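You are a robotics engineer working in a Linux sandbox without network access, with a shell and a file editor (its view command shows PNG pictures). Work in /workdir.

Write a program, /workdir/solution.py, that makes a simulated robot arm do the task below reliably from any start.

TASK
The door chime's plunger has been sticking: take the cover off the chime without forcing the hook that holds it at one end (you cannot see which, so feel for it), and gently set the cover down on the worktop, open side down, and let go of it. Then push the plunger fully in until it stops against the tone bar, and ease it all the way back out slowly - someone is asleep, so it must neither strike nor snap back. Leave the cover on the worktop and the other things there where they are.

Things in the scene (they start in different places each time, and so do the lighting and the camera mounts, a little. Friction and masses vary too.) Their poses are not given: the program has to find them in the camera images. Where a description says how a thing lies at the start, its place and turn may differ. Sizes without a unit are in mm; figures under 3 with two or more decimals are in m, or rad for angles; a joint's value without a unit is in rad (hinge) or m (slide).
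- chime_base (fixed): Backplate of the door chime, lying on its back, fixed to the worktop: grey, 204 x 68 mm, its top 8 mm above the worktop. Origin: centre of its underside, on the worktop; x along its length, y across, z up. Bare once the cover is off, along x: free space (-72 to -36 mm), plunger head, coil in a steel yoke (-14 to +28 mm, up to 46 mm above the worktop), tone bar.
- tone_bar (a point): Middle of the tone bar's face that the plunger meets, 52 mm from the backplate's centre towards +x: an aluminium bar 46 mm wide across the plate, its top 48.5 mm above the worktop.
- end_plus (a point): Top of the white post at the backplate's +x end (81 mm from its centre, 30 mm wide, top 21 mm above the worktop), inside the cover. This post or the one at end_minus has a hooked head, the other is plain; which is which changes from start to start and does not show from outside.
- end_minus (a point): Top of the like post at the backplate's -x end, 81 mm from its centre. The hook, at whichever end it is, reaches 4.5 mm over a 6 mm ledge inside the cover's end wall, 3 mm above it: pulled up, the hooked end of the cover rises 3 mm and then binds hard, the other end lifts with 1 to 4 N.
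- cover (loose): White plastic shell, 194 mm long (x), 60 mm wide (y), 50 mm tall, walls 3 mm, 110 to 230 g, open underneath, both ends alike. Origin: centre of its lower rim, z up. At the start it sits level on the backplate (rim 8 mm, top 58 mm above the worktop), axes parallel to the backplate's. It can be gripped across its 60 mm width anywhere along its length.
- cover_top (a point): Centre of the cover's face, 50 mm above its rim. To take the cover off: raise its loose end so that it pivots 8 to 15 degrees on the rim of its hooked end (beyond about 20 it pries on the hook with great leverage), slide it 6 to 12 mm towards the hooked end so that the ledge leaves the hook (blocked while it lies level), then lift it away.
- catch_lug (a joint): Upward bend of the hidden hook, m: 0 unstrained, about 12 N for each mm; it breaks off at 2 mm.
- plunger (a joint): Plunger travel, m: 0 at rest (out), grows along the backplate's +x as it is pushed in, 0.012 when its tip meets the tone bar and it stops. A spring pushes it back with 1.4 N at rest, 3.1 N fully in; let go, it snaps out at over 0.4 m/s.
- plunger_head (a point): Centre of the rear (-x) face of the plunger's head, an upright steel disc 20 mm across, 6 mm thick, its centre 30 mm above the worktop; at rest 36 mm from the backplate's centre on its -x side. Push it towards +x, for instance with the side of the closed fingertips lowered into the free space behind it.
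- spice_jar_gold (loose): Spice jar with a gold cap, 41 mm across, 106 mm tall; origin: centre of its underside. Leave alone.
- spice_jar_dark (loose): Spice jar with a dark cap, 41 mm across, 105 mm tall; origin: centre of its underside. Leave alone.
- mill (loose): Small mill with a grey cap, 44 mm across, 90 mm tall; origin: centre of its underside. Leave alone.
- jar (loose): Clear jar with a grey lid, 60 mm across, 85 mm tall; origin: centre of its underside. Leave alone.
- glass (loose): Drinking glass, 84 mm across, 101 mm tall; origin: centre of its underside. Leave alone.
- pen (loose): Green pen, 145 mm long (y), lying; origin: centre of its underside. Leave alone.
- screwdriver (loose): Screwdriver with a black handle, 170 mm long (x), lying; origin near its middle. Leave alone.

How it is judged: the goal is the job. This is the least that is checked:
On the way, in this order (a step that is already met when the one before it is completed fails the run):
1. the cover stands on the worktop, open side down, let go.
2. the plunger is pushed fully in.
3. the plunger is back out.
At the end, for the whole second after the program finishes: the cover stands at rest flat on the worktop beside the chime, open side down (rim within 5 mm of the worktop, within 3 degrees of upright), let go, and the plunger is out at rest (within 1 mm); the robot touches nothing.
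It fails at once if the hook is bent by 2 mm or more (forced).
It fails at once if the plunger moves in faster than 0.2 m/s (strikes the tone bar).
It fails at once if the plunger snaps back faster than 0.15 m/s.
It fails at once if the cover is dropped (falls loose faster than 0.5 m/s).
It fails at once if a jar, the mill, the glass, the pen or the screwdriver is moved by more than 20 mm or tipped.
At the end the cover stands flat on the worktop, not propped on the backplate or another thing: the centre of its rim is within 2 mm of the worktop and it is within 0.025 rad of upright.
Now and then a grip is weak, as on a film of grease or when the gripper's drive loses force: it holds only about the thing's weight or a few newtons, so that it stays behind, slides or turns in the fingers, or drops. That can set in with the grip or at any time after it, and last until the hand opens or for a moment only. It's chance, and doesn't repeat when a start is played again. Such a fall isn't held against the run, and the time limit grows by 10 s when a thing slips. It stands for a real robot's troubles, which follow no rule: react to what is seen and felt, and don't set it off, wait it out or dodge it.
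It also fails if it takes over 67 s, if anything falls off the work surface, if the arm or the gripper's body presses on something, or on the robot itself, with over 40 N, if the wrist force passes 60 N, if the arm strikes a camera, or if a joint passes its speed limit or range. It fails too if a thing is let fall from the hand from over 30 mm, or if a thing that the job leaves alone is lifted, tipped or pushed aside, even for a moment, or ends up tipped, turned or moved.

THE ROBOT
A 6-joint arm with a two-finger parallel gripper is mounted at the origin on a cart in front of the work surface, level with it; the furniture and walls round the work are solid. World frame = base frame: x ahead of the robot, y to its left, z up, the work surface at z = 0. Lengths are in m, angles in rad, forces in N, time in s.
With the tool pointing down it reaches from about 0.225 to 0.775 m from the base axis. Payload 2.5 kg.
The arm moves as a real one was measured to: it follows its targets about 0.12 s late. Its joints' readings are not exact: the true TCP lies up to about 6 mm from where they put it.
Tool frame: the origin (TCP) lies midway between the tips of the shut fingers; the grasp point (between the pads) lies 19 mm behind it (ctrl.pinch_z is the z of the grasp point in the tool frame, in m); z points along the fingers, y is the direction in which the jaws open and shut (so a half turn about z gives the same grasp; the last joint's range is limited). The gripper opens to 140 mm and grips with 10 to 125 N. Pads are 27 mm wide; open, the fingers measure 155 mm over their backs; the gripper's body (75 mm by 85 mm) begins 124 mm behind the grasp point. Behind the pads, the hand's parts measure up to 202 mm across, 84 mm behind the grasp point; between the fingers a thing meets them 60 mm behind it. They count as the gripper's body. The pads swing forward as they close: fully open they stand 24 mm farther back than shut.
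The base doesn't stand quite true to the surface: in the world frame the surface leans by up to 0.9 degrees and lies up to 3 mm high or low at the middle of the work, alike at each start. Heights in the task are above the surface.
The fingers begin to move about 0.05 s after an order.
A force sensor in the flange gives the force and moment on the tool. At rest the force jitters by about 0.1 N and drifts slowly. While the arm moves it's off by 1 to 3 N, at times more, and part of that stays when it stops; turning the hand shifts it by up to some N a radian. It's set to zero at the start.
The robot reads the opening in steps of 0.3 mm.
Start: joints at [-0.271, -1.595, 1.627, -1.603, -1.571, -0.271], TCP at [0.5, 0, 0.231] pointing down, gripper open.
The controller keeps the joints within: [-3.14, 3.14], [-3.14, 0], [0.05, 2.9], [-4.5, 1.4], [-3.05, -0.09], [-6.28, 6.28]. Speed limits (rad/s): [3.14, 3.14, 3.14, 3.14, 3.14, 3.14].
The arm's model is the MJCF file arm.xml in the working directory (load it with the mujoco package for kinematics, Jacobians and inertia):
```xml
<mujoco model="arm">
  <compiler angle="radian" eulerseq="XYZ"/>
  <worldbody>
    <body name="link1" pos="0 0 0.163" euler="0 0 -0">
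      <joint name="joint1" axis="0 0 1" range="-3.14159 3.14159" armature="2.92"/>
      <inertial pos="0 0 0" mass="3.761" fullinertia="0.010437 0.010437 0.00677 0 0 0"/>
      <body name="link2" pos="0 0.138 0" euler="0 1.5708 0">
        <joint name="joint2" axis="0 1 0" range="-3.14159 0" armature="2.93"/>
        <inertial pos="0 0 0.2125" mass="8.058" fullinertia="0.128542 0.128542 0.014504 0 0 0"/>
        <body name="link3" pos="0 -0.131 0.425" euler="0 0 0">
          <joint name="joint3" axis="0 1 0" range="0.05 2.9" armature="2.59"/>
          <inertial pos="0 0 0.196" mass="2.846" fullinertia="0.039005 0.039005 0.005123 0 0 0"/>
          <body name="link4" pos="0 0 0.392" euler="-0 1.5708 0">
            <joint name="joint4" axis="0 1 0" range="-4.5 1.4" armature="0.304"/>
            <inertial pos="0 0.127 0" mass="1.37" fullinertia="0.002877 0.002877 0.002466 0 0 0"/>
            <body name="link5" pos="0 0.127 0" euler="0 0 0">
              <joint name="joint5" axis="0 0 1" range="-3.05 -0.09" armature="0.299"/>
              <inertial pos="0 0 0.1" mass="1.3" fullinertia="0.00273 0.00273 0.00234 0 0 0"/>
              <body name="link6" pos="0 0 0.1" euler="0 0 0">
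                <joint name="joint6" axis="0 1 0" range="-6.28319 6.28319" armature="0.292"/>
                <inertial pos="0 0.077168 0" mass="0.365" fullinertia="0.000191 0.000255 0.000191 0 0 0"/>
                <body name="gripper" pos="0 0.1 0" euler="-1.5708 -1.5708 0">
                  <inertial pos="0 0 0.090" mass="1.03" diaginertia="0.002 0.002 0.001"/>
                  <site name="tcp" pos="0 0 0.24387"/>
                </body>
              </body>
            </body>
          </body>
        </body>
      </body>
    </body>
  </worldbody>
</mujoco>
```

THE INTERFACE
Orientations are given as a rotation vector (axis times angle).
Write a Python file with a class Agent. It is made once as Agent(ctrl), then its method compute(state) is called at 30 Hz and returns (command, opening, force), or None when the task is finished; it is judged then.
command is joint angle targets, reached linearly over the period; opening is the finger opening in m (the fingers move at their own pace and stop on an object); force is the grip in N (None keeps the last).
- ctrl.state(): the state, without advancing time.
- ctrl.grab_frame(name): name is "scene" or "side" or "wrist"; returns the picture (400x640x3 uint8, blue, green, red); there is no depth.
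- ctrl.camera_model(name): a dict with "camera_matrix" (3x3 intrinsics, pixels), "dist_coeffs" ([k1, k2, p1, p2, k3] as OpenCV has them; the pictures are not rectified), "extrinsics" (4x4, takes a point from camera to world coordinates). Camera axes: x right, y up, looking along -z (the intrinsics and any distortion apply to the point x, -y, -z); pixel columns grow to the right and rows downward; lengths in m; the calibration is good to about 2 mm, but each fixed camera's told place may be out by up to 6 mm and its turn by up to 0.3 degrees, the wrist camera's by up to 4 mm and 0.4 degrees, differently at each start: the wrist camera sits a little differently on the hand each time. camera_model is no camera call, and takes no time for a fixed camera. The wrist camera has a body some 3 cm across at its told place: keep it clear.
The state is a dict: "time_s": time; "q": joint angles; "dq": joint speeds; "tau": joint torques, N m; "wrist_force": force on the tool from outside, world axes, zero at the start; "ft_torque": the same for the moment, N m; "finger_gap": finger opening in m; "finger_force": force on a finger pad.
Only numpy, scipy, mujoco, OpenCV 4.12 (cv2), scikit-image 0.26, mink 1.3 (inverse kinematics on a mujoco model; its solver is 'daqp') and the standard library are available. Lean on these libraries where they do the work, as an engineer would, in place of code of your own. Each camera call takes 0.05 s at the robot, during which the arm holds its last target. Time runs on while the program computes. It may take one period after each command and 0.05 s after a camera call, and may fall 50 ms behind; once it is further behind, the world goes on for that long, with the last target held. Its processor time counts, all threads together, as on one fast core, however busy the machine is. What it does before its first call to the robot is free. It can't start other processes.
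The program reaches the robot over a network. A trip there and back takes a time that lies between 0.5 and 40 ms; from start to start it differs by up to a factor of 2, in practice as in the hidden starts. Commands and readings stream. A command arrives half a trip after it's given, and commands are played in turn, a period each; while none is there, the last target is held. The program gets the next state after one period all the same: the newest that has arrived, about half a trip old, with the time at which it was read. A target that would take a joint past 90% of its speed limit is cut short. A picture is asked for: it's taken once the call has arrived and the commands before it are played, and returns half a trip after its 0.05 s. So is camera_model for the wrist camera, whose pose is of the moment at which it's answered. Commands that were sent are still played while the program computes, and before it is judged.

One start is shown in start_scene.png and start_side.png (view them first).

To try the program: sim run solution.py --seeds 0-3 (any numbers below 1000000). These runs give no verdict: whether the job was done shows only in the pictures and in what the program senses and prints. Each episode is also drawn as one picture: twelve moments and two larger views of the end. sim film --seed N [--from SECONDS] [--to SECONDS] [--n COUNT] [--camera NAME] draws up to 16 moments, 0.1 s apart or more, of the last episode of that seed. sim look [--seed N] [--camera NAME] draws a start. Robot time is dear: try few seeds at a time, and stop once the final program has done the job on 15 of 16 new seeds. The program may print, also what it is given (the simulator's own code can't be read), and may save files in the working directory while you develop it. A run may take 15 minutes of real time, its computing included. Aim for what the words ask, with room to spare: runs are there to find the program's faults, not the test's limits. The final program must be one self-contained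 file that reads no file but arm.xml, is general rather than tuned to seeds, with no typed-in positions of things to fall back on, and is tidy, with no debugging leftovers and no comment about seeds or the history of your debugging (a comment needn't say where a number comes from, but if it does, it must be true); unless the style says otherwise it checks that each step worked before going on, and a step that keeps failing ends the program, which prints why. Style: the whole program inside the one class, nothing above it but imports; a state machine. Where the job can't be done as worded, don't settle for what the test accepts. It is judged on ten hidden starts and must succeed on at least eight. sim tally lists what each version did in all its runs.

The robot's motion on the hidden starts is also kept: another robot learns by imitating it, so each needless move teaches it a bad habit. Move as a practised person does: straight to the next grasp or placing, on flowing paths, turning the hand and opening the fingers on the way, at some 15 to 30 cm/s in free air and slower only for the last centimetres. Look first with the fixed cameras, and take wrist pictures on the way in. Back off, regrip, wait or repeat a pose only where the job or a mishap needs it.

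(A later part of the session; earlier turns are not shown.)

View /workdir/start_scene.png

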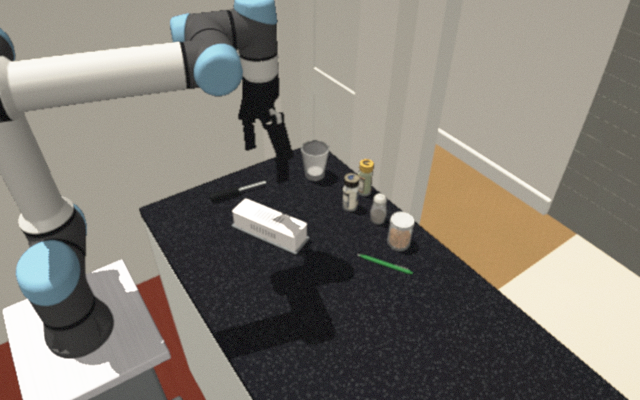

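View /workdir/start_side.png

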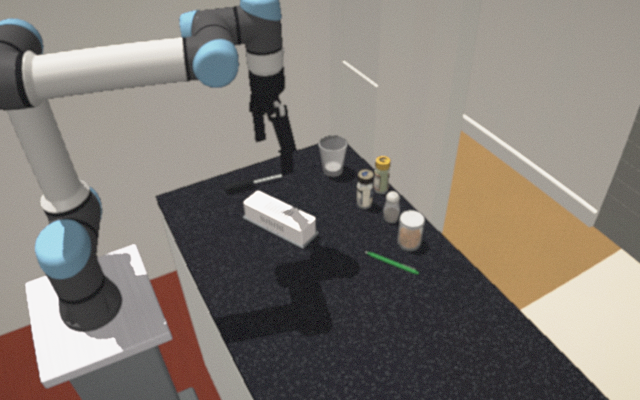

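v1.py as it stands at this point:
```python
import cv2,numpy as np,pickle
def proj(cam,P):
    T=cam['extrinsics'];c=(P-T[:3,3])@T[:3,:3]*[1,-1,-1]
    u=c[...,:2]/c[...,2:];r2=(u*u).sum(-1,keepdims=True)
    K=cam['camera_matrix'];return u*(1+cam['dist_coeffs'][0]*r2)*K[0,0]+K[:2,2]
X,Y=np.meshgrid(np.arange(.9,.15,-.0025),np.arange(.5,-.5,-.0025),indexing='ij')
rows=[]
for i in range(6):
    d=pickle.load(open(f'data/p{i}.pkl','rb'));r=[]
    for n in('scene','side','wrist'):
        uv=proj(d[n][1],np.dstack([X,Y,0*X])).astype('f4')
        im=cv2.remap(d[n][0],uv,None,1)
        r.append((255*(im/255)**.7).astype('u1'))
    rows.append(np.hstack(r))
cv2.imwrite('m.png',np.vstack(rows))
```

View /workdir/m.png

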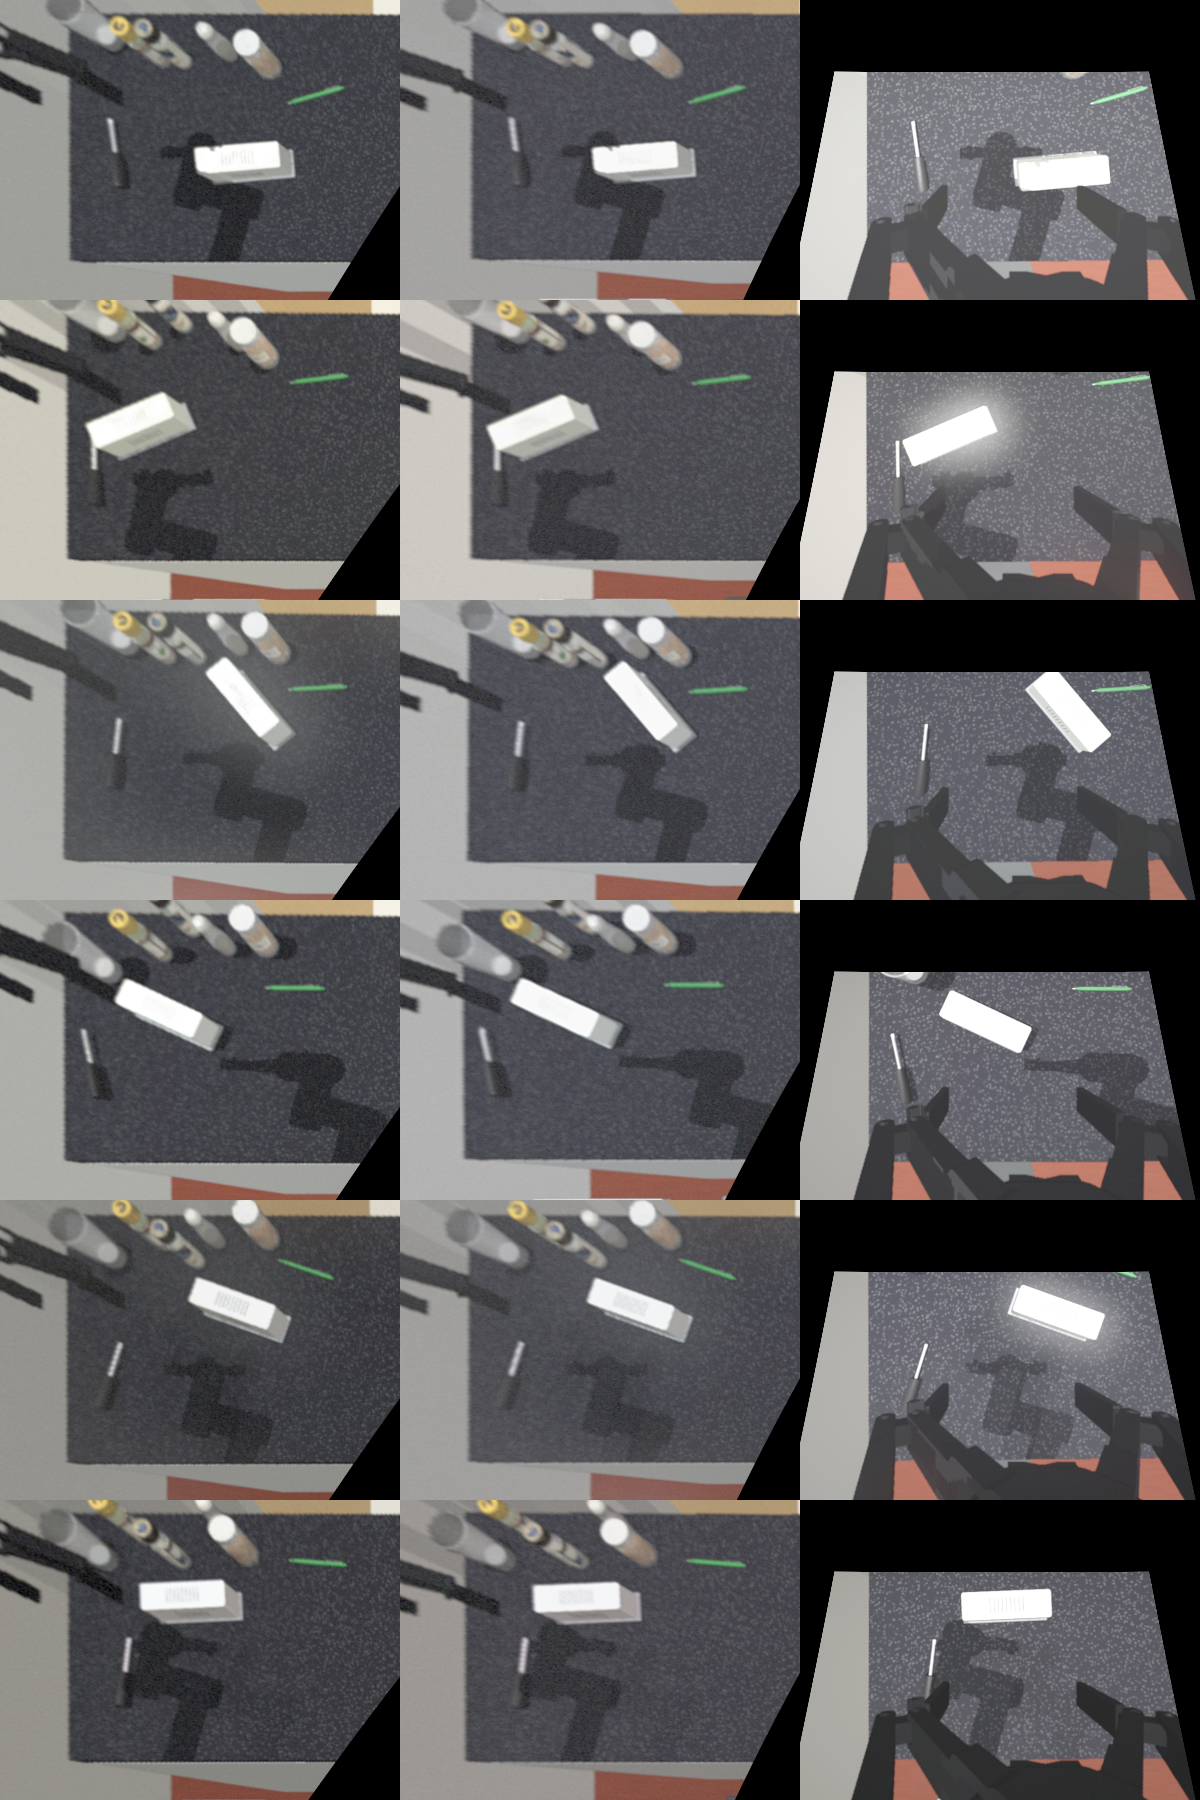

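```bash
cd /workdir; cat > head.txt <<'E'
import itertools

import cv2
import mink
import mujoco
import numpy as np
from scipy import ndimage
from scipy.optimize import least_squares
from scipy.spatial.transform import Rotation


class Agent:
    DT = 1 / 30
    COVER = np.array([0.194, 0.060, 0.050])
    PLATE = np.array([0.204, 0.068, 0.008])
    CELL = 0.004
    MAP_CORNER = np.array([0.16, -0.48])
    MAP_SHAPE = (180, 240)
E
cat > vision.txt <<'E'

    # ------------------------------------------------------------------ vision

    @staticmethod
    def frame(pose):
        """Rotation of a pose (x, y, z, yaw, pitch, roll)."""
        return Rotation.from_euler("ZYX", pose[3:]).as_matrix()

    def to_world(self, pose, points):
        return np.asarray(points) @ self.frame(pose).T + pose[:3]

    @staticmethod
    def corners(size):
        """Corners of a box whose origin is the centre of its underside."""
        return np.array(list(itertools.product((-0.5, 0.5), (-0.5, 0.5), (0, 1)))) * size

    @staticmethod
    def project(view, points):
        pose, matrix = view["extrinsics"], view["camera_matrix"]
        rays = (points.reshape(-1, 3) - pose[:3, 3]) @ pose[:3, :3] * (1, -1, -1)
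        flat = rays[:, :2] / np.maximum(rays[:, 2:], 0.01)
        radius2 = np.minimum((flat ** 2).sum(1, keepdims=True), 1.5)
        pixels = flat * (1 + view["dist_coeffs"][0] * radius2) * np.diag(matrix)[:2] + matrix[:2, 2]
        return pixels.reshape(points.shape[:-1] + (2,)).astype(np.float32)

    def top_view(self, view, image, height):
        """The picture as it falls on the map's cells at the given height."""
        points = np.dstack([self.cells, np.full(self.MAP_SHAPE, height)])
        return cv2.remap(image, self.project(view, points), None, cv2.INTER_LINEAR)

    def find_cover(self, views, rim_height):
        """Rough pose of the cover: the best match of a bright bar with dark surroundings."""
        lit = 0
        for view in views:
            top = self.top_view(view, view["grey"], rim_height + self.COVER[2]).astype(np.float32)
            lit = lit + np.clip((top - np.percentile(top[top > 0], 25)) / 130, 0, 1) / len(views)
        scores = np.array([cv2.filter2D(lit, -1, kernel) for kernel in self.templates])
        turn, row, col = np.unravel_index(scores.argmax(), scores.shape)
        return np.array([*self.cells[row, col], rim_height, self.template_yaws[turn], 0, 0])

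    def outline(self, view, pose, boxes):
        """Points on the silhouette of boxes that move with the pose, and their outward normals."""
        pixels = [self.project(view, self.to_world(pose, box)) for box in boxes]
        hulls = [cv2.convexHull(p, returnPoints=False).ravel() for p in pixels]
        points, normals = [], []
        for box, pix, hull in zip(boxes, pixels, hulls):
            for a, b in zip(hull, np.roll(hull, -1)):
                along = pix[b] - pix[a]
                length = np.linalg.norm(along)
                for share in np.linspace(0.12, 0.88, int(length / 7)):
                    spot = (pix[a] + share * along).tolist()
                    if all(p is pix or cv2.pointPolygonTest(p[h], spot, False) < 0
                           for p, h in zip(pixels, hulls)):
                        points.append(box[a] + share * (box[b] - box[a]))
                        normals.append(np.array([along[1], -along[0]]) / length)
        return np.array(points), np.array(normals)

    def find_edges(self, view, pose, boxes, reach):
        """For each outline point, the steepest fall from light to dark within reach (m)."""
        points, normals = self.outline(view, pose, boxes)
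        distance = np.linalg.norm(pose[:3] - view["extrinsics"][:3, 3])
        span = max(3.0, reach * view["camera_matrix"][0, 0] / distance)
        steps = np.arange(-span, span + 0.1, 0.5)
        start = self.project(view, self.to_world(pose, points))
        lines = (start[:, None] + normals[:, None] * steps[:, None]).astype(np.float32)
        light = cv2.remap(view["grey"], lines, None, cv2.INTER_LINEAR, borderMode=cv2.BORDER_REPLICATE)
        fall = -ndimage.gaussian_filter1d(np.sqrt(light.astype(float)), 2, order=1, mode="nearest")
        rows, best = np.arange(len(points)), fall.argmax(1)
        found = lines[rows, best]
        inside = ((found > 2) & (found < np.array(view["grey"].shape[::-1]) - 3)).all(1)
        good = inside & (fall[rows, best] > 0.15) & (light[rows, np.maximum(best - 4, 0)] > 70)
        return points[good], normals[good], found[good], len(points)

    def fit(self, views, pose, boxes, reaches, free=(0, 1, 3)):
        """Fit the boxes' silhouette to the pictures; gives the pose and the share that agrees."""
        free, pose = list(free), pose.copy()
        scale = np.array([1, 1, 1, 10, 10, 10])[free] * 0.001

        def misfit(change):
            trial = pose.copy()
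            trial[free] += change * scale
            gaps = [((self.project(view, self.to_world(trial, points)) - found) * normals).sum(1)
                    for view, (points, normals, found, _) in zip(views, edges)]
            return np.concatenate(gaps + [0.02 * change]).astype(float)

        for reach in reaches:
            edges = [self.find_edges(view, pose, boxes, reach) for view in views]
            if sum(len(edge[0]) for edge in edges) < 10:
                return pose, 0.0
            result = least_squares(misfit, np.zeros(len(free)), loss="soft_l1", max_nfev=8, xtol=0.01)
            pose[free] += result.x * scale
        return pose, (np.abs(result.fun[:-len(free)]) < 2).sum() / sum(edge[3] for edge in edges)

    def map_clutter(self, fixed_views, wrist_view):
        """Distance from each map cell to the nearest thing or worktop edge, the chime aside."""
        bulky = np.ones(self.MAP_SHAPE, bool)
        slim = np.zeros(self.MAP_SHAPE, np.uint8)
        for view in fixed_views + [wrist_view]:
            box = np.vstack([box for box in self.chime_boxes])
            hull = cv2.convexHull(self.project(view, self.to_world(self.chime, box))).astype(np.int32)
            others = np.full(view["grey"].shape, 255, np.uint8)
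            cv2.fillConvexPoly(others, hull, 0)
            others = cv2.erode(others, np.ones((13, 13), np.uint8))
            light = cv2.medianBlur(view["image"].max(2), 5 if view is wrist_view else 3)
            ridges = cv2.morphologyEx(light, cv2.MORPH_TOPHAT, np.ones((13, 13), np.uint8))
            ridges = cv2.dilate(((ridges > 70) * others).astype(np.uint8), np.ones((3, 3), np.uint8))
            slim |= self.top_view(view, ridges, 0.004) > 127
            if view is not wrist_view:
                top = self.top_view(view, light, 0)
                dark = np.percentile(top[top > 0], 30)
                seen = self.top_view(view, others, 0) > 127
                bulky &= ndimage.binary_dilation((top == 0) | (seen & (top > dark + 35)), iterations=2)
        clutter = (bulky | slim).astype(np.uint8)
        # The screwdriver's black handle does not show on the worktop: prolong each shaft-like streak.
        for streak in cv2.findContours(slim, cv2.RETR_EXTERNAL, cv2.CHAIN_APPROX_NONE)[0]:
            width, length = np.sort(cv2.minAreaRect(streak)[1]) * self.CELL
            if 0.035 < length < 0.11 and width < 0.025:
                dx, dy, x, y = cv2.fitLine(streak, cv2.DIST_L2, 0, 0.01, 0.01).ravel()
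                ends = [(int(x + n * dx), int(y + n * dy)) for n in np.array([-0.14, 0.14]) / self.CELL]
                cv2.line(clutter, *ends, 1, int(0.03 / self.CELL))
        return ndimage.distance_transform_edt(clutter == 0) * self.CELL

    def room_at(self, points):
        index = (points[..., :2] - self.MAP_CORNER) / self.CELL
        return ndimage.map_coordinates(self.room, np.moveaxis(index, -1, 0), order=1)

    def choose_spot(self, yaw):
        """The nearest roomy place beside the chime for the cover and the hand that holds it."""
        body = [(x, y, 0) for x in np.linspace(-0.097, 0.097, 11) for y in (-0.03, 0, 0.03)]
        hand = [(x, y, 0) for x in (-0.02, 0.02) for y in (-0.085, -0.06, 0.06, 0.085)]
        shape = self.to_world(np.array([0, 0, 0, yaw, 0, 0]), body + hand)
        offsets = [(x, side * y, 0) for x in np.linspace(-0.12, 0.12, 13)
                   for y in np.linspace(0.11, 0.21, 6) for side in (-1, 1)]
        spots = self.to_world(self.chime, offsets)
        room = self.room_at(spots[:, None] + shape).min(1)
        halfway = self.room_at((spots[:, None] + self.chime[:3]) / 2 + shape).min(1)
        radius = np.linalg.norm(spots[:, :2], axis=1)
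        cost = (np.linalg.norm(offsets, axis=1) + 5 * np.maximum(0.03 - room, 0)
                + 3 * np.maximum(0.02 - halfway, 0) + (room < 0.008) + (abs(radius - 0.5) > 0.21))
        best = cost.argmin()
        return spots[best, :2] if cost[best] < 1 else None

    def make_templates(self):
        """The map's cells, and the cover's top at each turn as a filter on them."""
        self.cells = np.moveaxis(np.indices(self.MAP_SHAPE), 0, -1) * self.CELL + self.MAP_CORNER
        self.template_yaws = np.radians(np.arange(0, 180, 7.5))
        x, y = (np.indices((71, 71)) - 35) * self.CELL
        self.templates = []
        for yaw in self.template_yaws:
            along, across = x * np.cos(yaw) + y * np.sin(yaw), y * np.cos(yaw) - x * np.sin(yaw)
            outside = np.maximum(abs(along) - self.COVER[0] / 2, abs(across) - self.COVER[1] / 2)
            top, ring = outside < 0, (outside > 0) & (outside < 0.03)
            self.templates.append((top / top.sum() - ring / ring.sum()).astype(np.float32))
E
cat > t1.py <<'E'
import time,pickle
exec(open('head.txt').read()+open('vision.txt').read())
np.set_printoptions(precision=4,suppress=True);cv2.setNumThreads(1)
a=Agent();a.make_templates()
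a.chime_boxes=[a.corners(a.COVER)+(0,0,.008),a.corners(a.PLATE)]
rows=[]
for i in range(6):
    d=pickle.load(open(f'data/p{i}.pkl','rb'))
    V=[dict(d[n][1],image=d[n][0],grey=cv2.medianBlur(cv2.cvtColor(d[n][0],cv2.COLOR_BGR2GRAY),3)) for n in('scene','side','wrist')]
    t=time.time();p=a.find_cover(V[:2],.008);p[2]=0;t1=time.time()
    p1,s=a.fit(V[:2],p,a.chime_boxes,(.02,.01));t2=time.time()
    p2,s2=a.fit(V[2:],p1,a.chime_boxes,(.02,.006));t3=time.time()
    a.chime=p1;a.room=a.map_clutter(V[:2],V[2]);sp=a.choose_spot(p1[3])
    print(p[[0,1,3]],p1[[0,1,3]],round(s,2),p2[[0,1,3]],round(s2,2),sp,np.diff([t,t1,t2,t3,time.time()]))
    r=[]
    for v,pp in((V[0],p1),(V[2],p2)):
        im=v['image'].copy();c=a.project(v,pp[:3][None])[0]
        im=cv2.resize(im,None,fx=3,fy=3)
        for q in a.project(v,a.to_world(pp,a.outline(v,pp,a.chime_boxes)[0])): cv2.circle(im,tuple((q*3+1).round().astype(int)),2,(0,0,255),-1)
        r.append(cv2.getRectSubPix(im,(640,360),(c*3).tolist()))
    m=cv2.cvtColor(np.clip(a.room*4000+60*(a.room>0),0,255).astype('u1'),cv2.COLOR_GRAY2BGR)
    for pp in(p1,np.r_[sp,p1[2:]]):
        cv2.polylines(m,[cv2.convexHull(((a.to_world(pp,a.chime_boxes[0])[:,:2]-a.MAP_CORNER)/a.CELL)[:,::-1].astype('i4'))],True,(0,0,255))
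    r.append(cv2.resize(m[::-1,::-1],None,fx=2,fy=2));rows.append(np.hstack(r))
cv2.imwrite('m.png',np.vstack(rows))
E
python3 t1.py
```

View /workdir/m.png

```text
[ 0.48   -0.136   1.7017] [ 0.48   -0.136   1.7017] 0.76 [ 0.48   -0.136   1.7017] 0.72 [ 0.3709 -0.1504] [0.2906 0.0097 0.0096 0.0802]
[0.568  0.112  1.9635] [0.568  0.112  1.9635] 0.98 [0.568  0.112  1.9635] 0.41 [0.6696 0.1541] [0.3005 0.0084 0.0069 0.0581]
[ 0.62   -0.152   0.7854] [ 0.62   -0.152   0.7854] 0.59 [ 0.62   -0.152   0.7854] 0.42 [ 0.5422 -0.0742] [0.2825 0.0087 0.0102 0.0574]
[0.6    0.052  1.1781] [0.6    0.052  1.1781] 0.89 [0.6    0.052  1.1781] 0.39 [0.4984 0.0941] [0.2863 0.0082 0.0064 0.059 ]
[ 0.608  -0.124   1.1781] [ 0.608  -0.124   1.1781] 0.88 [ 0.608  -0.124   1.1781] 0.19 [ 0.5064 -0.0819] [0.298  0.0086 0.0066 0.0592]
[ 0.628  -0.004   1.5708] [ 0.628  -0.004   1.5708] 0.96 [ 0.628  -0.004   1.5708] 0.31 [ 0.518 -0.004] [0.2863 0.0106 0.0069 0.0576]
```

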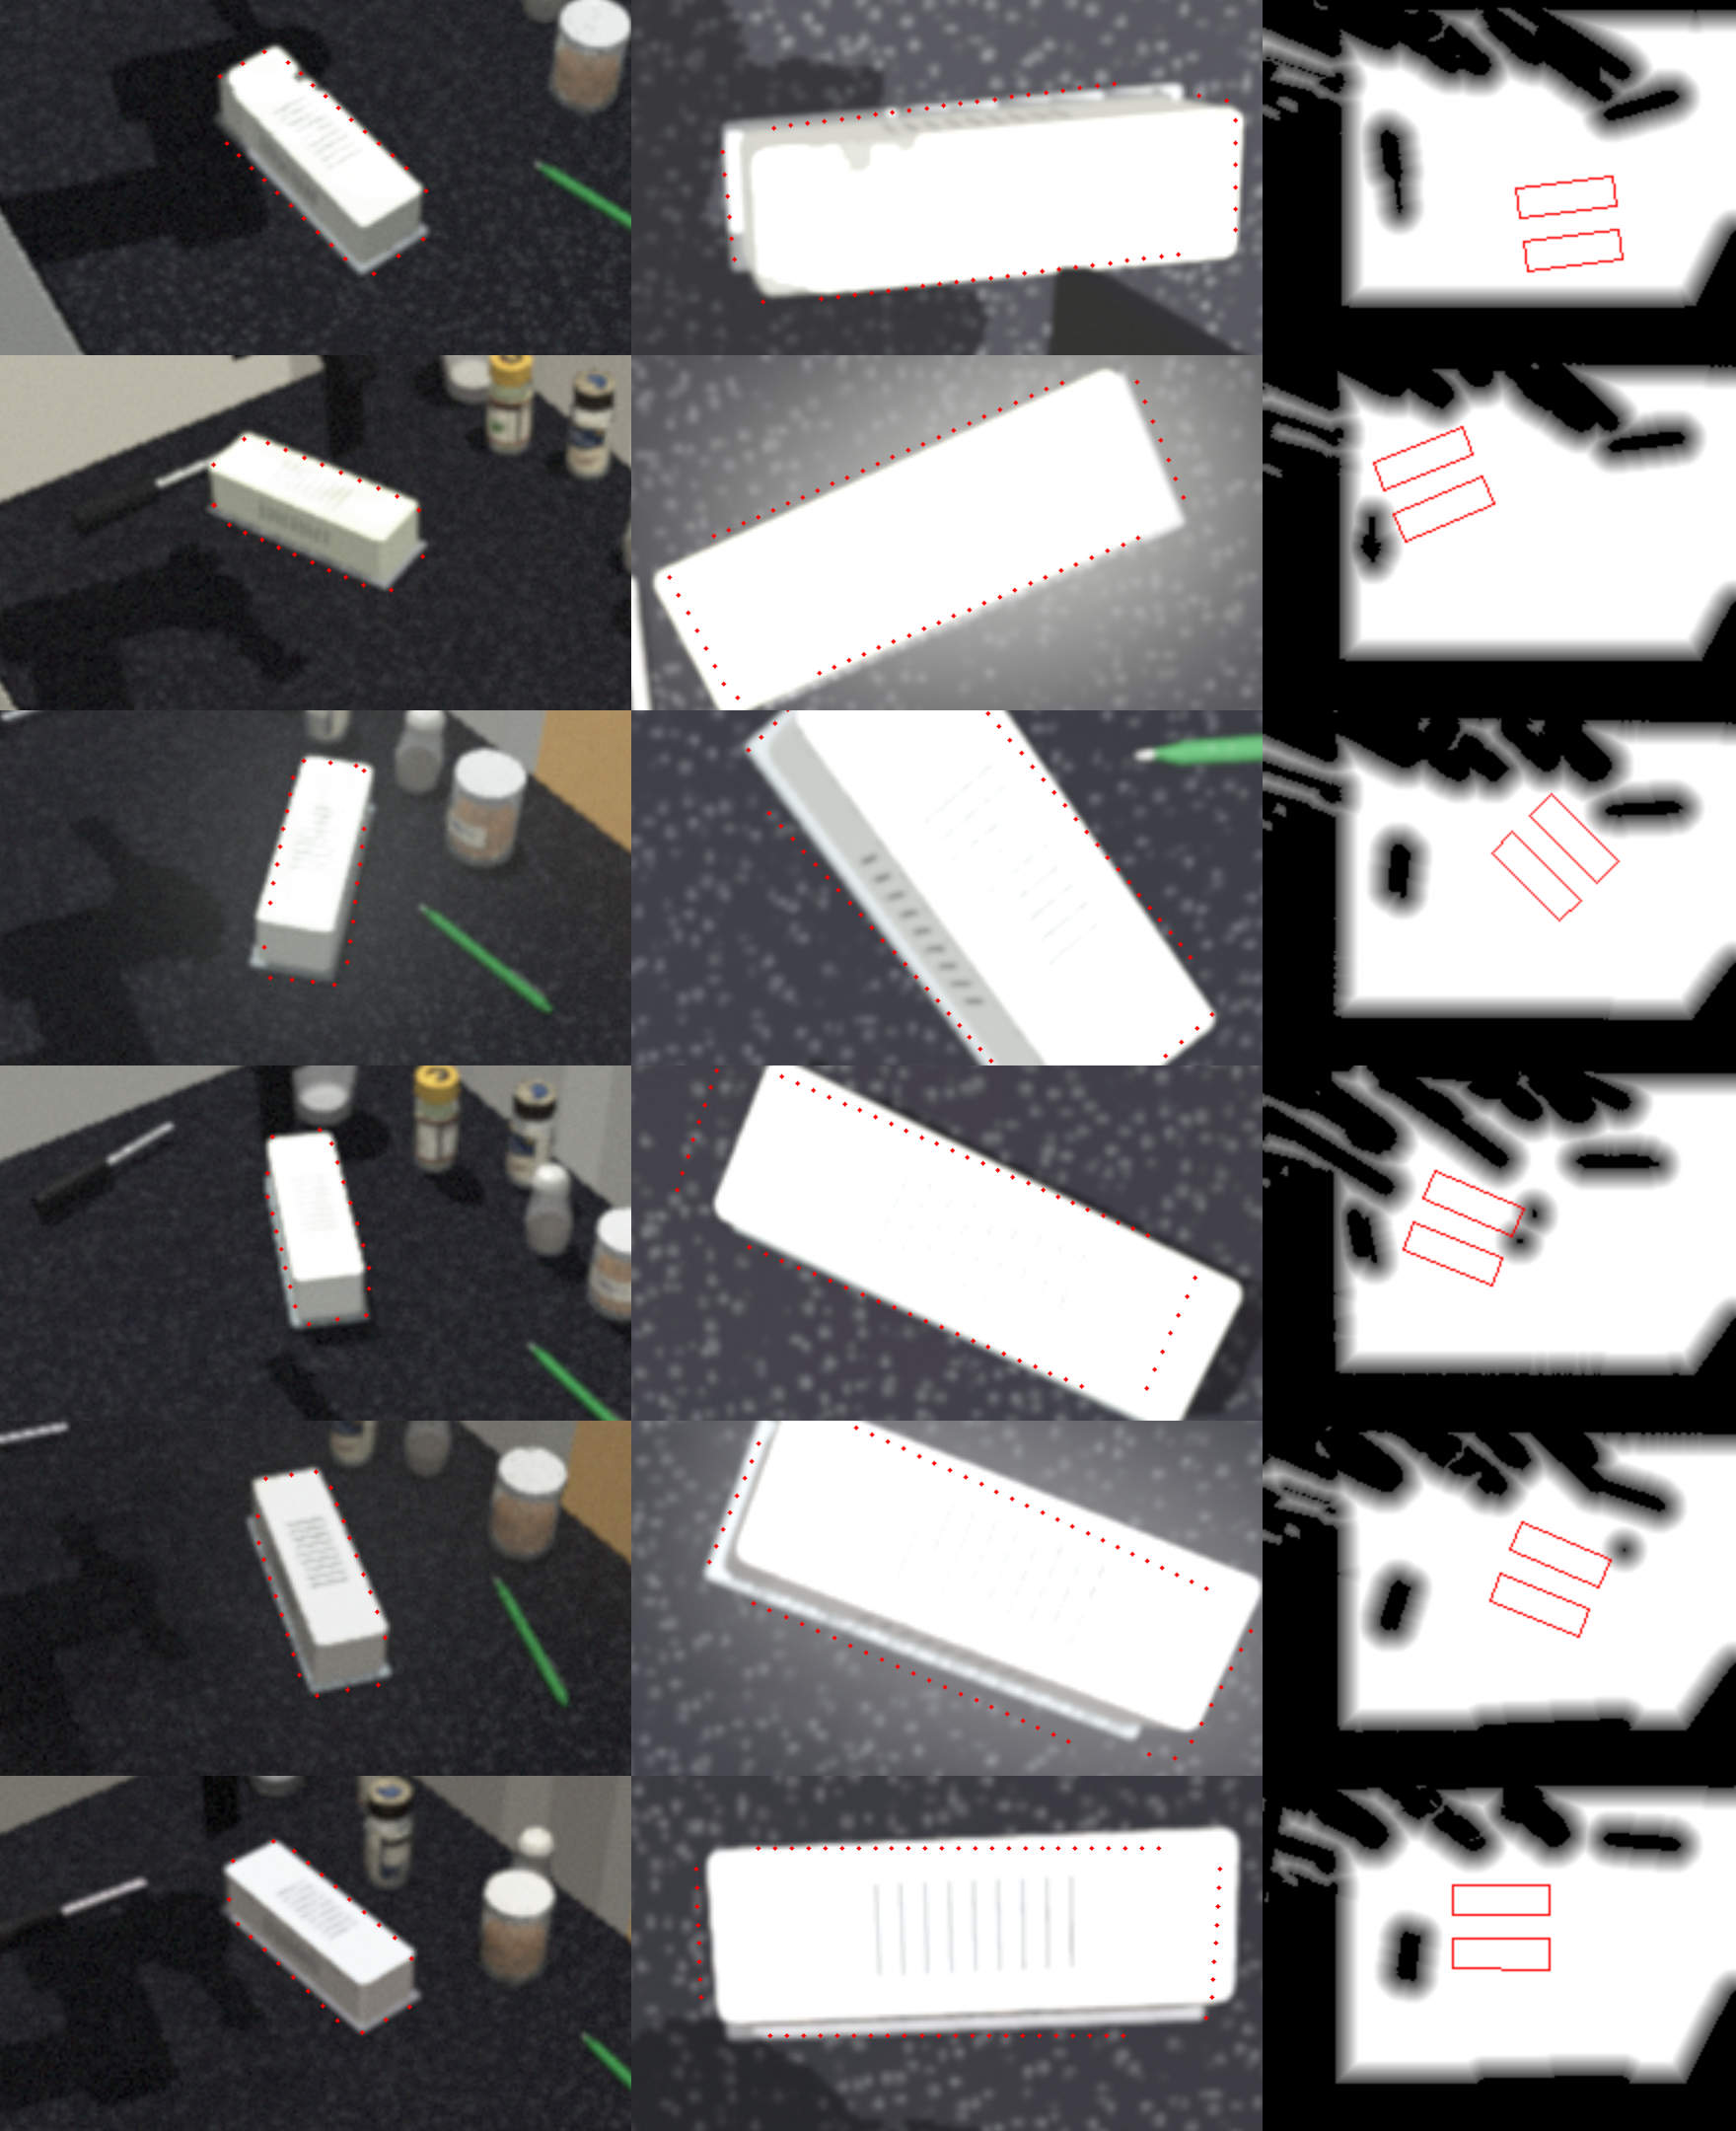

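```bash
cd /workdir; python3 - <<'E'
s=open('vision.txt').read()
s=s.replace("return pixels.reshape(points.shape[:-1] + (2,)).astype(np.float32)","return pixels.reshape(points.shape[:-1] + (2,))")
s=s.replace("cv2.remap(image, self.project(view, points), None","cv2.remap(image, self.project(view, points).astype(np.float32), None")
s=s.replace("pixels = [self.project(view, self.to_world(pose, box)) for","pixels = [self.project(view, self.to_world(pose, box)).astype(np.float32) for")
s=s.replace("np.concatenate(gaps + [0.02 * change]).astype(float)","np.concatenate(gaps + [0.02 * change])")
s=s.replace("cv2.filter2D(lit, -1, kernel)","cv2.filter2D(lit[::2, ::2], -1, kernel)").replace("self.cells[row, col]","self.cells[2 * row, 2 * col]")
s=s.replace("(np.indices((71, 71)) - 35) * self.CELL","(np.indices((35, 35)) - 17) * 2 * self.CELL")
a=s.index("    def map_clutter");b=s.index("    def room_at")
s=s[:a]+'''    def map_clutter(self, fixed_views, wrist_view):
        """Distance from each map cell to the nearest thing or worktop edge, the chime aside."""
        bulky = np.ones(self.MAP_SHAPE, bool)
        slim = np.zeros(self.MAP_SHAPE, np.uint8)
        chime = self.to_world(self.chime, np.vstack(self.chime_boxes))
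        for view in fixed_views + [wrist_view]:
            others = np.full(view["grey"].shape, 255, np.uint8)
            cv2.fillConvexPoly(others, cv2.convexHull(self.project(view, chime).astype(np.int32)), 0)
            others = cv2.erode(others, np.ones((15, 15) if view is wrist_view else (7, 7), np.uint8))
            light = cv2.medianBlur(view["image"].max(2), 5 if view is wrist_view else 3)
            ridges = cv2.morphologyEx(light, cv2.MORPH_TOPHAT, np.ones((13, 13), np.uint8))
            ridges = cv2.dilate((ridges > 70) * others, np.ones((3, 3), np.uint8))
            ridges = (self.top_view(view, ridges, 0.006) > 127).astype(np.uint8)
            for streak in cv2.findContours(ridges, cv2.RETR_EXTERNAL, cv2.CHAIN_APPROX_NONE)[0]:
                width, length = np.sort(cv2.minAreaRect(streak)[1]) * self.CELL
                if length > 0.02:
                    cv2.drawContours(slim, [streak], 0, 1, cv2.FILLED)
                # The screwdriver's black handle does not show on the worktop: prolong its shaft.
                if 0.045 < length < 0.11 and width < 0.02:
                    dx, dy, x, y = cv2.fitLine(streak, cv2.DIST_L2, 0, 0.01, 0.01).ravel()
                    ends = [(int(x + n * dx), int(y + n * dy)) for n in np.array([-0.125, 0.125]) / self.CELL]
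                    cv2.line(slim, *ends, 1, int(0.025 / self.CELL))
            if view is not wrist_view:
                top = self.top_view(view, light, 0)
                bright = top > np.percentile(top[top > 0], 30) + 35
                seen = self.top_view(view, others, 0) > 127
                bulky &= ndimage.binary_dilation((top == 0) | (seen & bright), iterations=2)
        return ndimage.distance_transform_edt(~bulky & (slim == 0)) * self.CELL

'''+s[b:]
open('vision.txt','w').write(s)
E
python3 t1.py
```

View /workdir/m.png

```text
[ 0.48   -0.136   1.7017] [ 0.4834 -0.1351  1.65  ] 1.0 [ 0.4803 -0.1372  1.6632] 1.0 [ 0.3738 -0.1438] [0.1516 0.0185 0.013  0.068 ]
[0.568  0.112  1.9635] [0.5697 0.1145 1.9649] 0.98 [0.5637 0.1164 1.9779] 1.0 [0.4681 0.0723] [0.1442 0.0147 0.0137 0.0575]
[ 0.624  -0.152   0.7854] [ 0.6196 -0.1467  0.7135] 0.88 [ 0.6203 -0.1537  0.7032] 0.95 [ 0.5476 -0.0635] [0.1446 0.0173 0.015  0.0579]
[0.6    0.048  1.1781] [0.5998 0.0507 1.1277] 1.0 [0.5947 0.036  1.1317] 0.98 [0.5004 0.0979] [0.1479 0.0175 0.0151 0.0593]
[ 0.608  -0.12    1.1781] [ 0.61   -0.1235  1.2074] 0.94 [ 0.6146 -0.1245  1.2275] 1.0 [ 0.5072 -0.0844] [0.1432 0.0181 0.0153 0.06  ]
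[ 0.632  -0.008   1.5708] [ 0.6286 -0.0014  1.6146] 1.0 [ 0.6312 -0.0101  1.6108] 1.0 [ 0.5187 -0.0063] [0.1554 0.0155 0.0143 0.0615]
```

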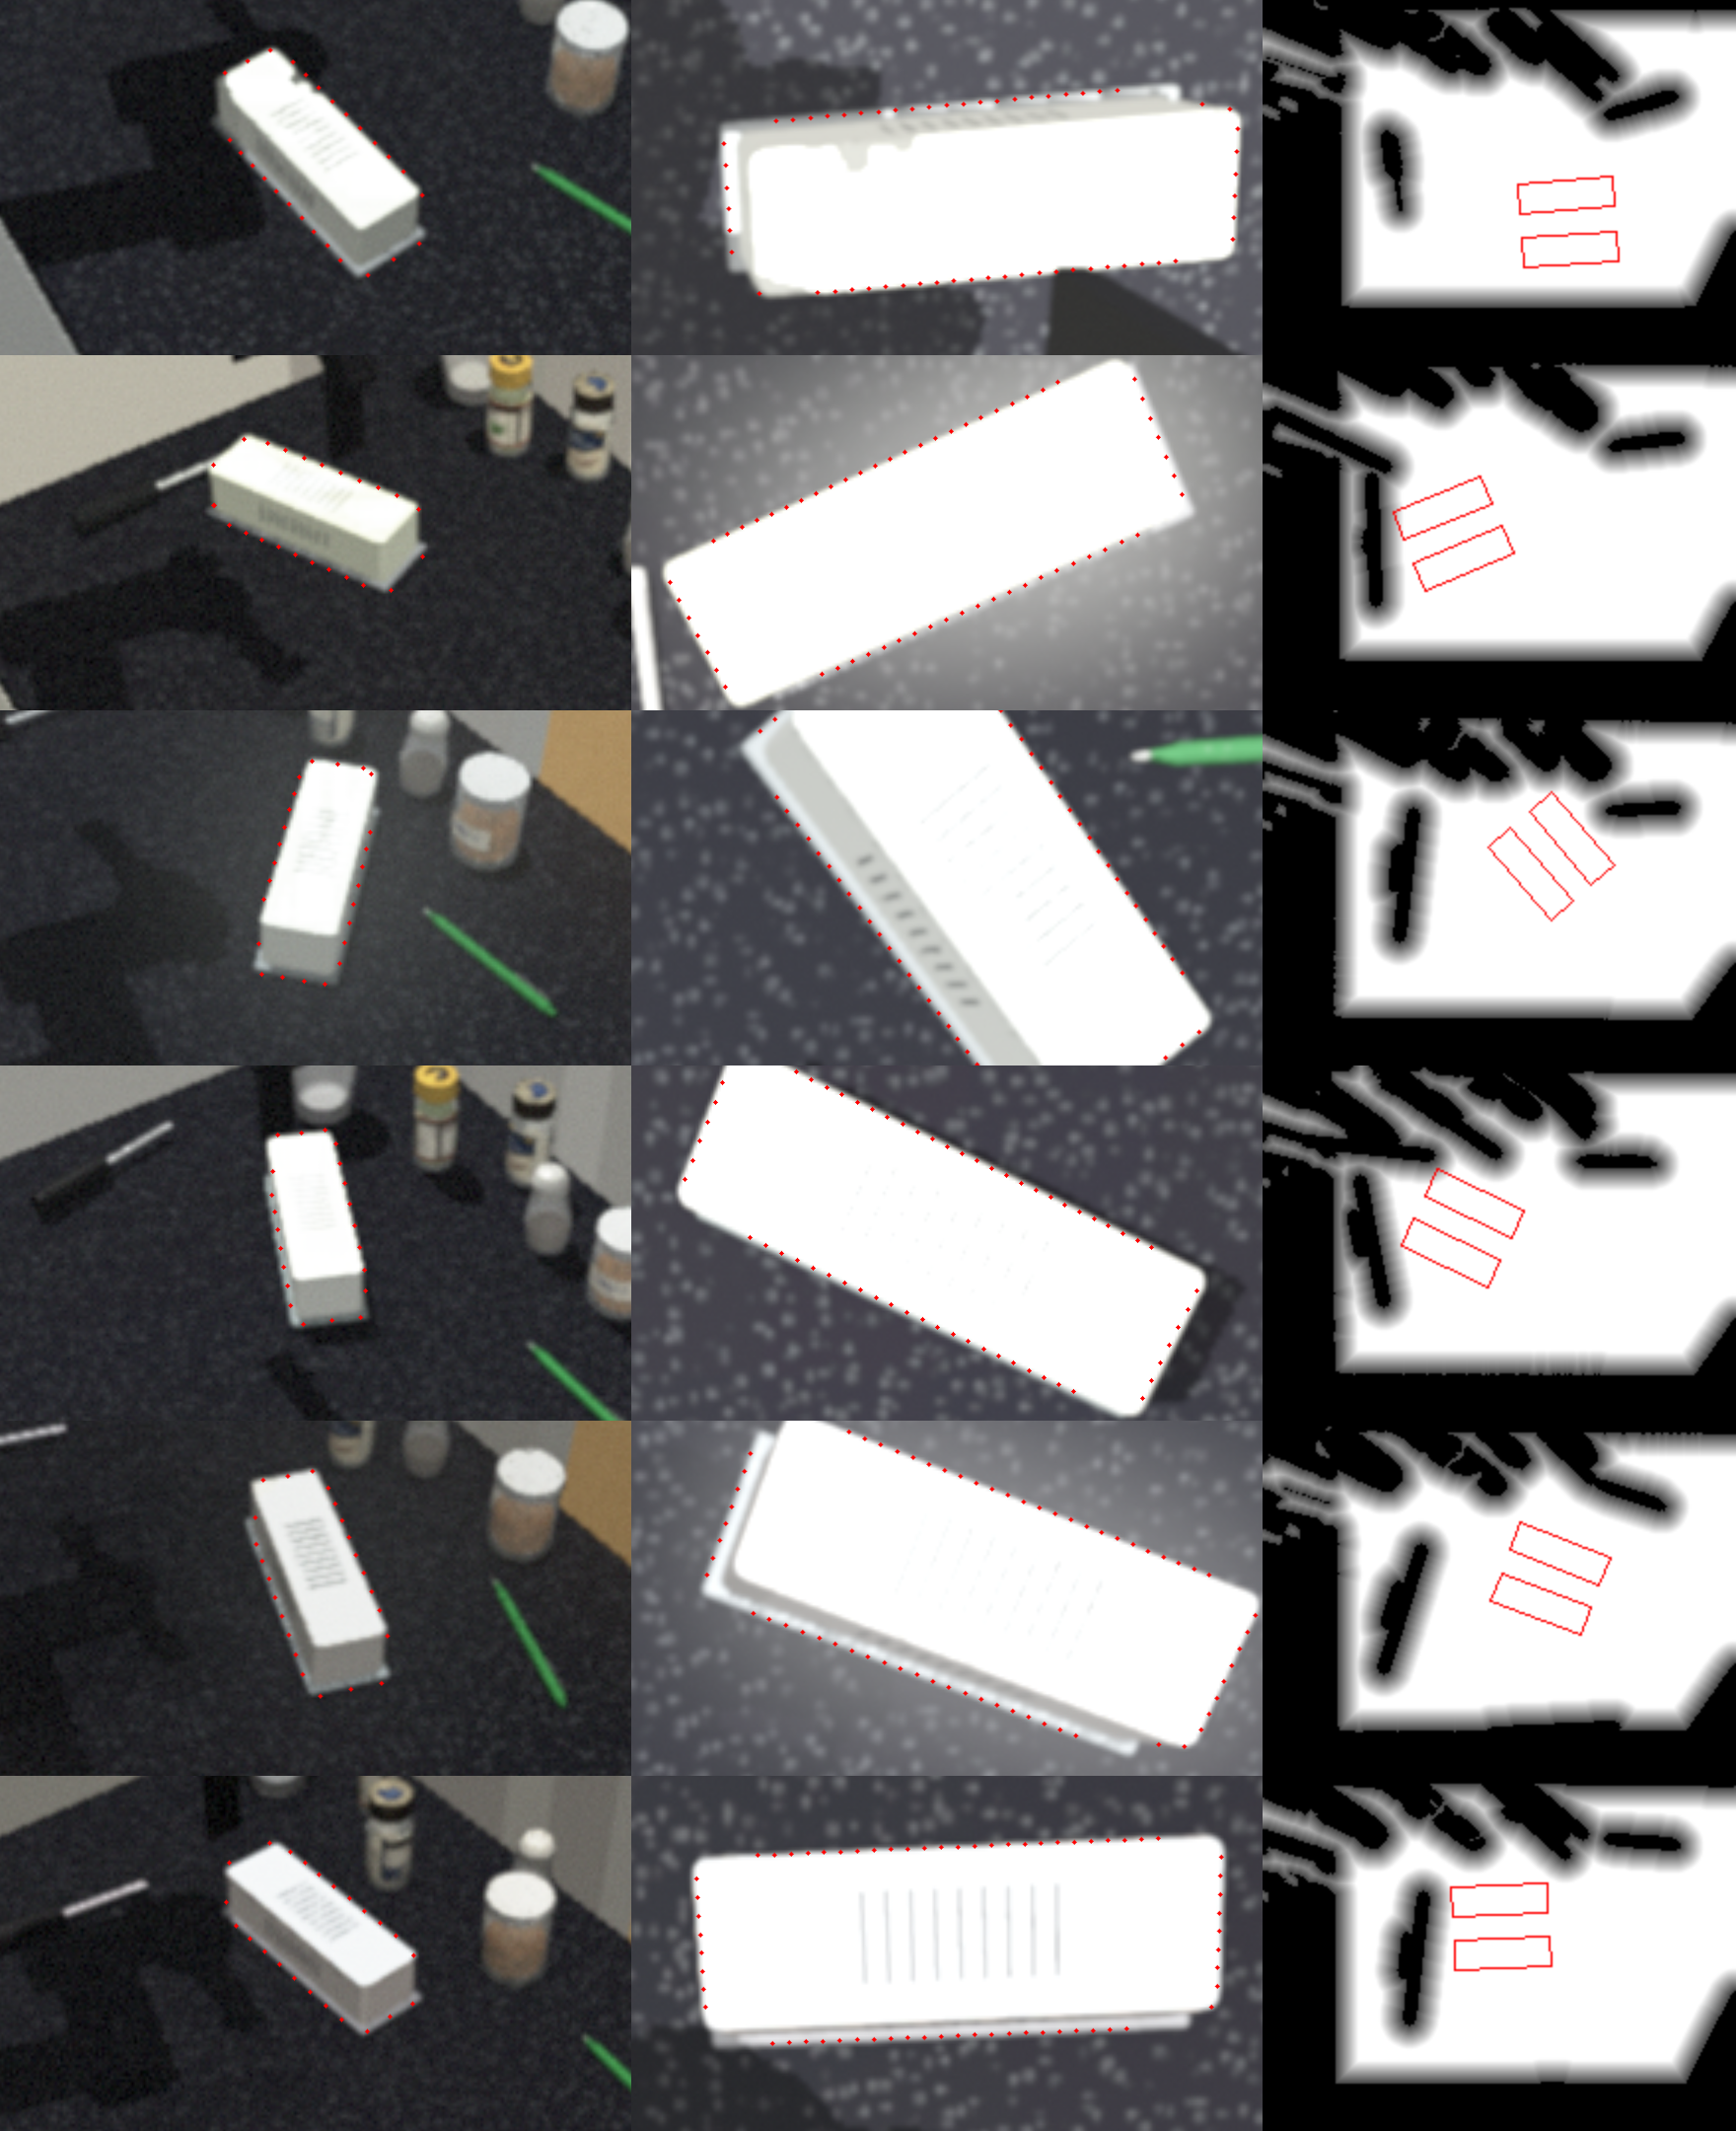

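```bash
cd /workdir; cat > exp.txt <<'E'

    def __init__(self, ctrl):
        cv2.setNumThreads(1)
        self.ctrl = ctrl
        self.model = mujoco.MjModel.from_xml_path("arm.xml")
        self.data = mujoco.MjData(self.model)
        self.arm = mink.Configuration(self.model)
        self.task = mink.FrameTask("tcp", "site", position_cost=1.0, orientation_cost=0.5)
        self.limits = [mink.ConfigurationLimit(self.model)]
        self.make_templates()
        self.chime_boxes=[self.corners(self.COVER)+(0,0,.008),self.corners(self.PLATE)]
        self.strokes=[];self.opening=.14;self.grip=40;self.target=None
        self.steps=self.run();self.zero=np.zeros(6);self.log=[];self.pics=[];self.stage='look'

    def fk(self,q):
        self.data.qpos[:]=q;mujoco.mj_kinematics(self.model,self.data)
        T=np.eye(4);T[:3,:3]=self.data.site_xmat[0].reshape(3,3)*(1,-1,-1);T[:3,3]=self.data.site_xpos[0]
        return T

    def compute(self,state):
        self.state=state;T=self.fk(state['q'])
        self.hand=np.r_[T[:3,3],Rotation.from_matrix(T[:3,:3]).as_euler('ZYX')]
        if self.target is None: self.target=self.hand.copy();self.arm.update(state['q'])
        self.raw=np.r_[state['wrist_force'],state['ft_torque']]
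        w=self.raw-self.zero;R=self.frame(self.hand*(1,1,1,1,0,0))
        self.force=w[:3]@R;self.moment=w[3:]@R
        self.log.append((self.stage,state,self.hand,self.target.copy(),self.force,self.moment))
        try: next(self.steps)
        except StopIteration:
            import pickle
            pickle.dump((self.log,self.pics),open(f'/workdir/data/e_{self.chime0[0]*1000:.0f}.pkl','wb'));print(self.chime0)
            return None
        for s in self.strokes:
            a=self.ease(s[0]/s[1]);s[0]+=self.DT
            self.target+=s[2]*(self.ease(s[0]/s[1])-a)
        self.strokes=[s for s in self.strokes if s[0]<s[1]]
        self.task.set_target(mink.SE3.from_rotation_and_translation(mink.SO3.from_matrix(self.frame(self.target)*(1,-1,-1)),self.target[:3]))
        for _ in range(2):
            self.arm.integrate_inplace(mink.solve_ik(self.arm,[self.task],self.DT,'daqp',1e-9,limits=self.limits),self.DT)
        return self.arm.q.copy(),self.opening,self.grip
    @staticmethod
    def ease(t):
        t=min(max(t,0),1);return t**3*(10-15*t+6*t*t)
    def goal(self):
        return self.target+sum(s[2]*(1-self.ease(s[0]/s[1])) for s in self.strokes)
    def head_for(self,p,T): self.strokes.append([0,T,p-self.goal()])
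    def wait(self,T):
        for _ in range(round(T/self.DT)): yield
    def view(self,n):
        t0=self.ctrl.state()
        im=self.ctrl.grab_frame(n);st=self.ctrl.state()
        if n=='wrist' and hasattr(self,'eye'):
            v=dict(self.wm,extrinsics=self.fk(st['q']-st['dq']*.03)@self.eye)
        else:
            v=self.ctrl.camera_model(n)
            if n=='wrist': self.wm=v;self.eye=np.linalg.inv(self.fk(st['q']))@v['extrinsics']
        v=dict(v,image=im,grey=cv2.medianBlur(cv2.cvtColor(im,cv2.COLOR_BGR2GRAY),3))
        self.pics.append((self.stage,n,v,t0,st));return v
    def run(self):
        V=[self.view(n) for n in('scene','side','wrist')]
        p=self.find_cover(V[:2],.008);p[2]=0
        p,s=self.fit(V[:2],p,self.chime_boxes,(.02,.01));self.chime=self.chime0=p
        self.room=self.map_clutter(V[:2],V[2])
        p,s=self.fit(V[2:],p,self.chime_boxes,(.02,.006));print(p,s)
        p[3]=(p[3]+np.pi/2)%np.pi-np.pi/2
        self.stage='approach';self.opening=.095
        self.head_for(p+(0,0,.11,0,0,0),1.5)
        yield from self.wait(.9);self.view('wrist')
        yield from self.wait(.5)
        p,s=self.fit([self.view('wrist')],p,self.chime_boxes,(.015,.005));print(p,s);self.chime=p
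        self.head_for(p+(0,0,.024,0,0,0),.9)
        yield from self.wait(1.2);self.view('wrist')
        self.zero=self.raw;self.stage='grip';self.opening=.04
        yield from self.wait(1.0);self.view('wrist')
        self.stage='feel';home=self.target.copy();f0=self.force.copy();m0=self.moment.copy()
        while self.force[2]>-7 and self.target[2]-home[2]<.009:
            self.target[2]+=.004*self.DT;yield
        self.stage='hold';yield from self.wait(.4);self.view('wrist')
        s=np.sign((self.moment-m0)[1]+.23*(self.force-f0)[0]);print('side',s,self.moment-m0,self.force-f0)
        self.stage='tilt';piv=np.array([s*.097,0,-.016]);P=self.to_world(home,piv);dz=self.target[2]-home[2]
        ax=self.frame(home)[:,0];adm=0
        for i in range(1,121):
            if i>60:self.stage='slide'
            u=self.ease(i/60);self.target[4]=s*np.radians(11.5)*u
            fz=self.force[2];adm+=(fz-np.clip(fz,-4,3))*.001*self.DT
            self.target[:3]=P-self.frame(self.target)@piv+(0,0,adm+dz*(1-self.ease(i/30)))+ax*s*.009*self.ease((i-60)/40)
            yield
            if np.linalg.norm(self.force)>18: print('abort');return
        self.view('wrist');self.stage='lift'
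        for i in range(30):
            self.target[2]+=.007/30;yield
            if self.force[2]<-9: print('abort2');return
        g=self.target.copy();g[4]=0;g[2]=home[2]+.06;self.head_for(g,1);yield from self.wait(1);self.view('wrist')
        self.stage='carry';g[:2]=self.choose_spot(g[3]);self.head_for(g,1);yield from self.wait(.8)
        g[2]=home[2]-.008+.008;self.head_for(g,.8);yield from self.wait(1.0)
        self.stage='lower';f0=self.force[2]
        while self.force[2]-f0<4 and self.target[2]>0:
            self.target[2]-=.008*self.DT;yield
        yield from self.wait(.4);self.stage='open';self.opening=.085;yield from self.wait(.6)
        g[2]=.10;self.head_for(g,.7);yield from self.wait(.5)
        self.stage='over';self.view('scene');self.view('side');self.view('wrist');self.head_for(p+(0,0,.09,0,0,0),1);yield from self.wait(.5);self.view('wrist');self.opening=0
        yield from self.wait(1.2);self.view('wrist')
E
cat head.txt exp.txt vision.txt > exp.py; sim run exp.py --seeds 0-1; ls data pics
```

```text
seed 0: ran (19.92 s, 0.25 s of it while the program computed)
  peaks (forces smoothed over 0.04 s; joint_speed as a share of its limit): {'wrist_N': 15.57, 'joint_speed': 0.34}
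  printed:
    [ 0.62034026 -0.15370279  0.          0.70318918  0.          0.        ] 0.953125
    [ 0.62091309 -0.15681318  0.          0.71074436  0.          0.        ] 0.9102564102564102
    side -1.0 [-1.0789989  -0.49753797  0.22630903] [ -0.0441336   -3.03544153 -12.09055394]
    [ 0.61957974 -0.1466713   0.          0.71350689  0.          0.        ]
seed 1: ran (20.11 s, 0.26 s of it while the program computed)
  peaks (forces smoothed over 0.04 s; joint_speed as a share of its limit): {'wrist_N': 23.3, 'joint_speed': 0.55}
  printed:
    [0.56371503 0.11637308 0.         1.97790016 0.         0.        ] 1.0
    [ 0.56822864  0.11319282  0.         -1.16935503  0.          0.        ] 0.8875
    side 1.0 [ 4.74278765 -0.29140554 -0.1726475 ] [  2.962382    14.11446533 -21.3651468 ]
    [0.56965809 0.11451412 0.         1.96488124 0.         0.        ]
seed 0 drawn, picture: /workdir/pics/film_8_0.png
seed 1 drawn, picture: /workdir/pics/film_8_1.png
2 run
data:
e_570.pkl
e_620.pkl
p0.pkl
p1.pkl
p2.pkl
p3.pkl
p4.pkl
p5.pkl

pics:
film_8_0.png
film_8_1.png
look_1.png
look_2.png
look_3.png
look_4.png
look_5.png
look_6.png
look_7.png
```

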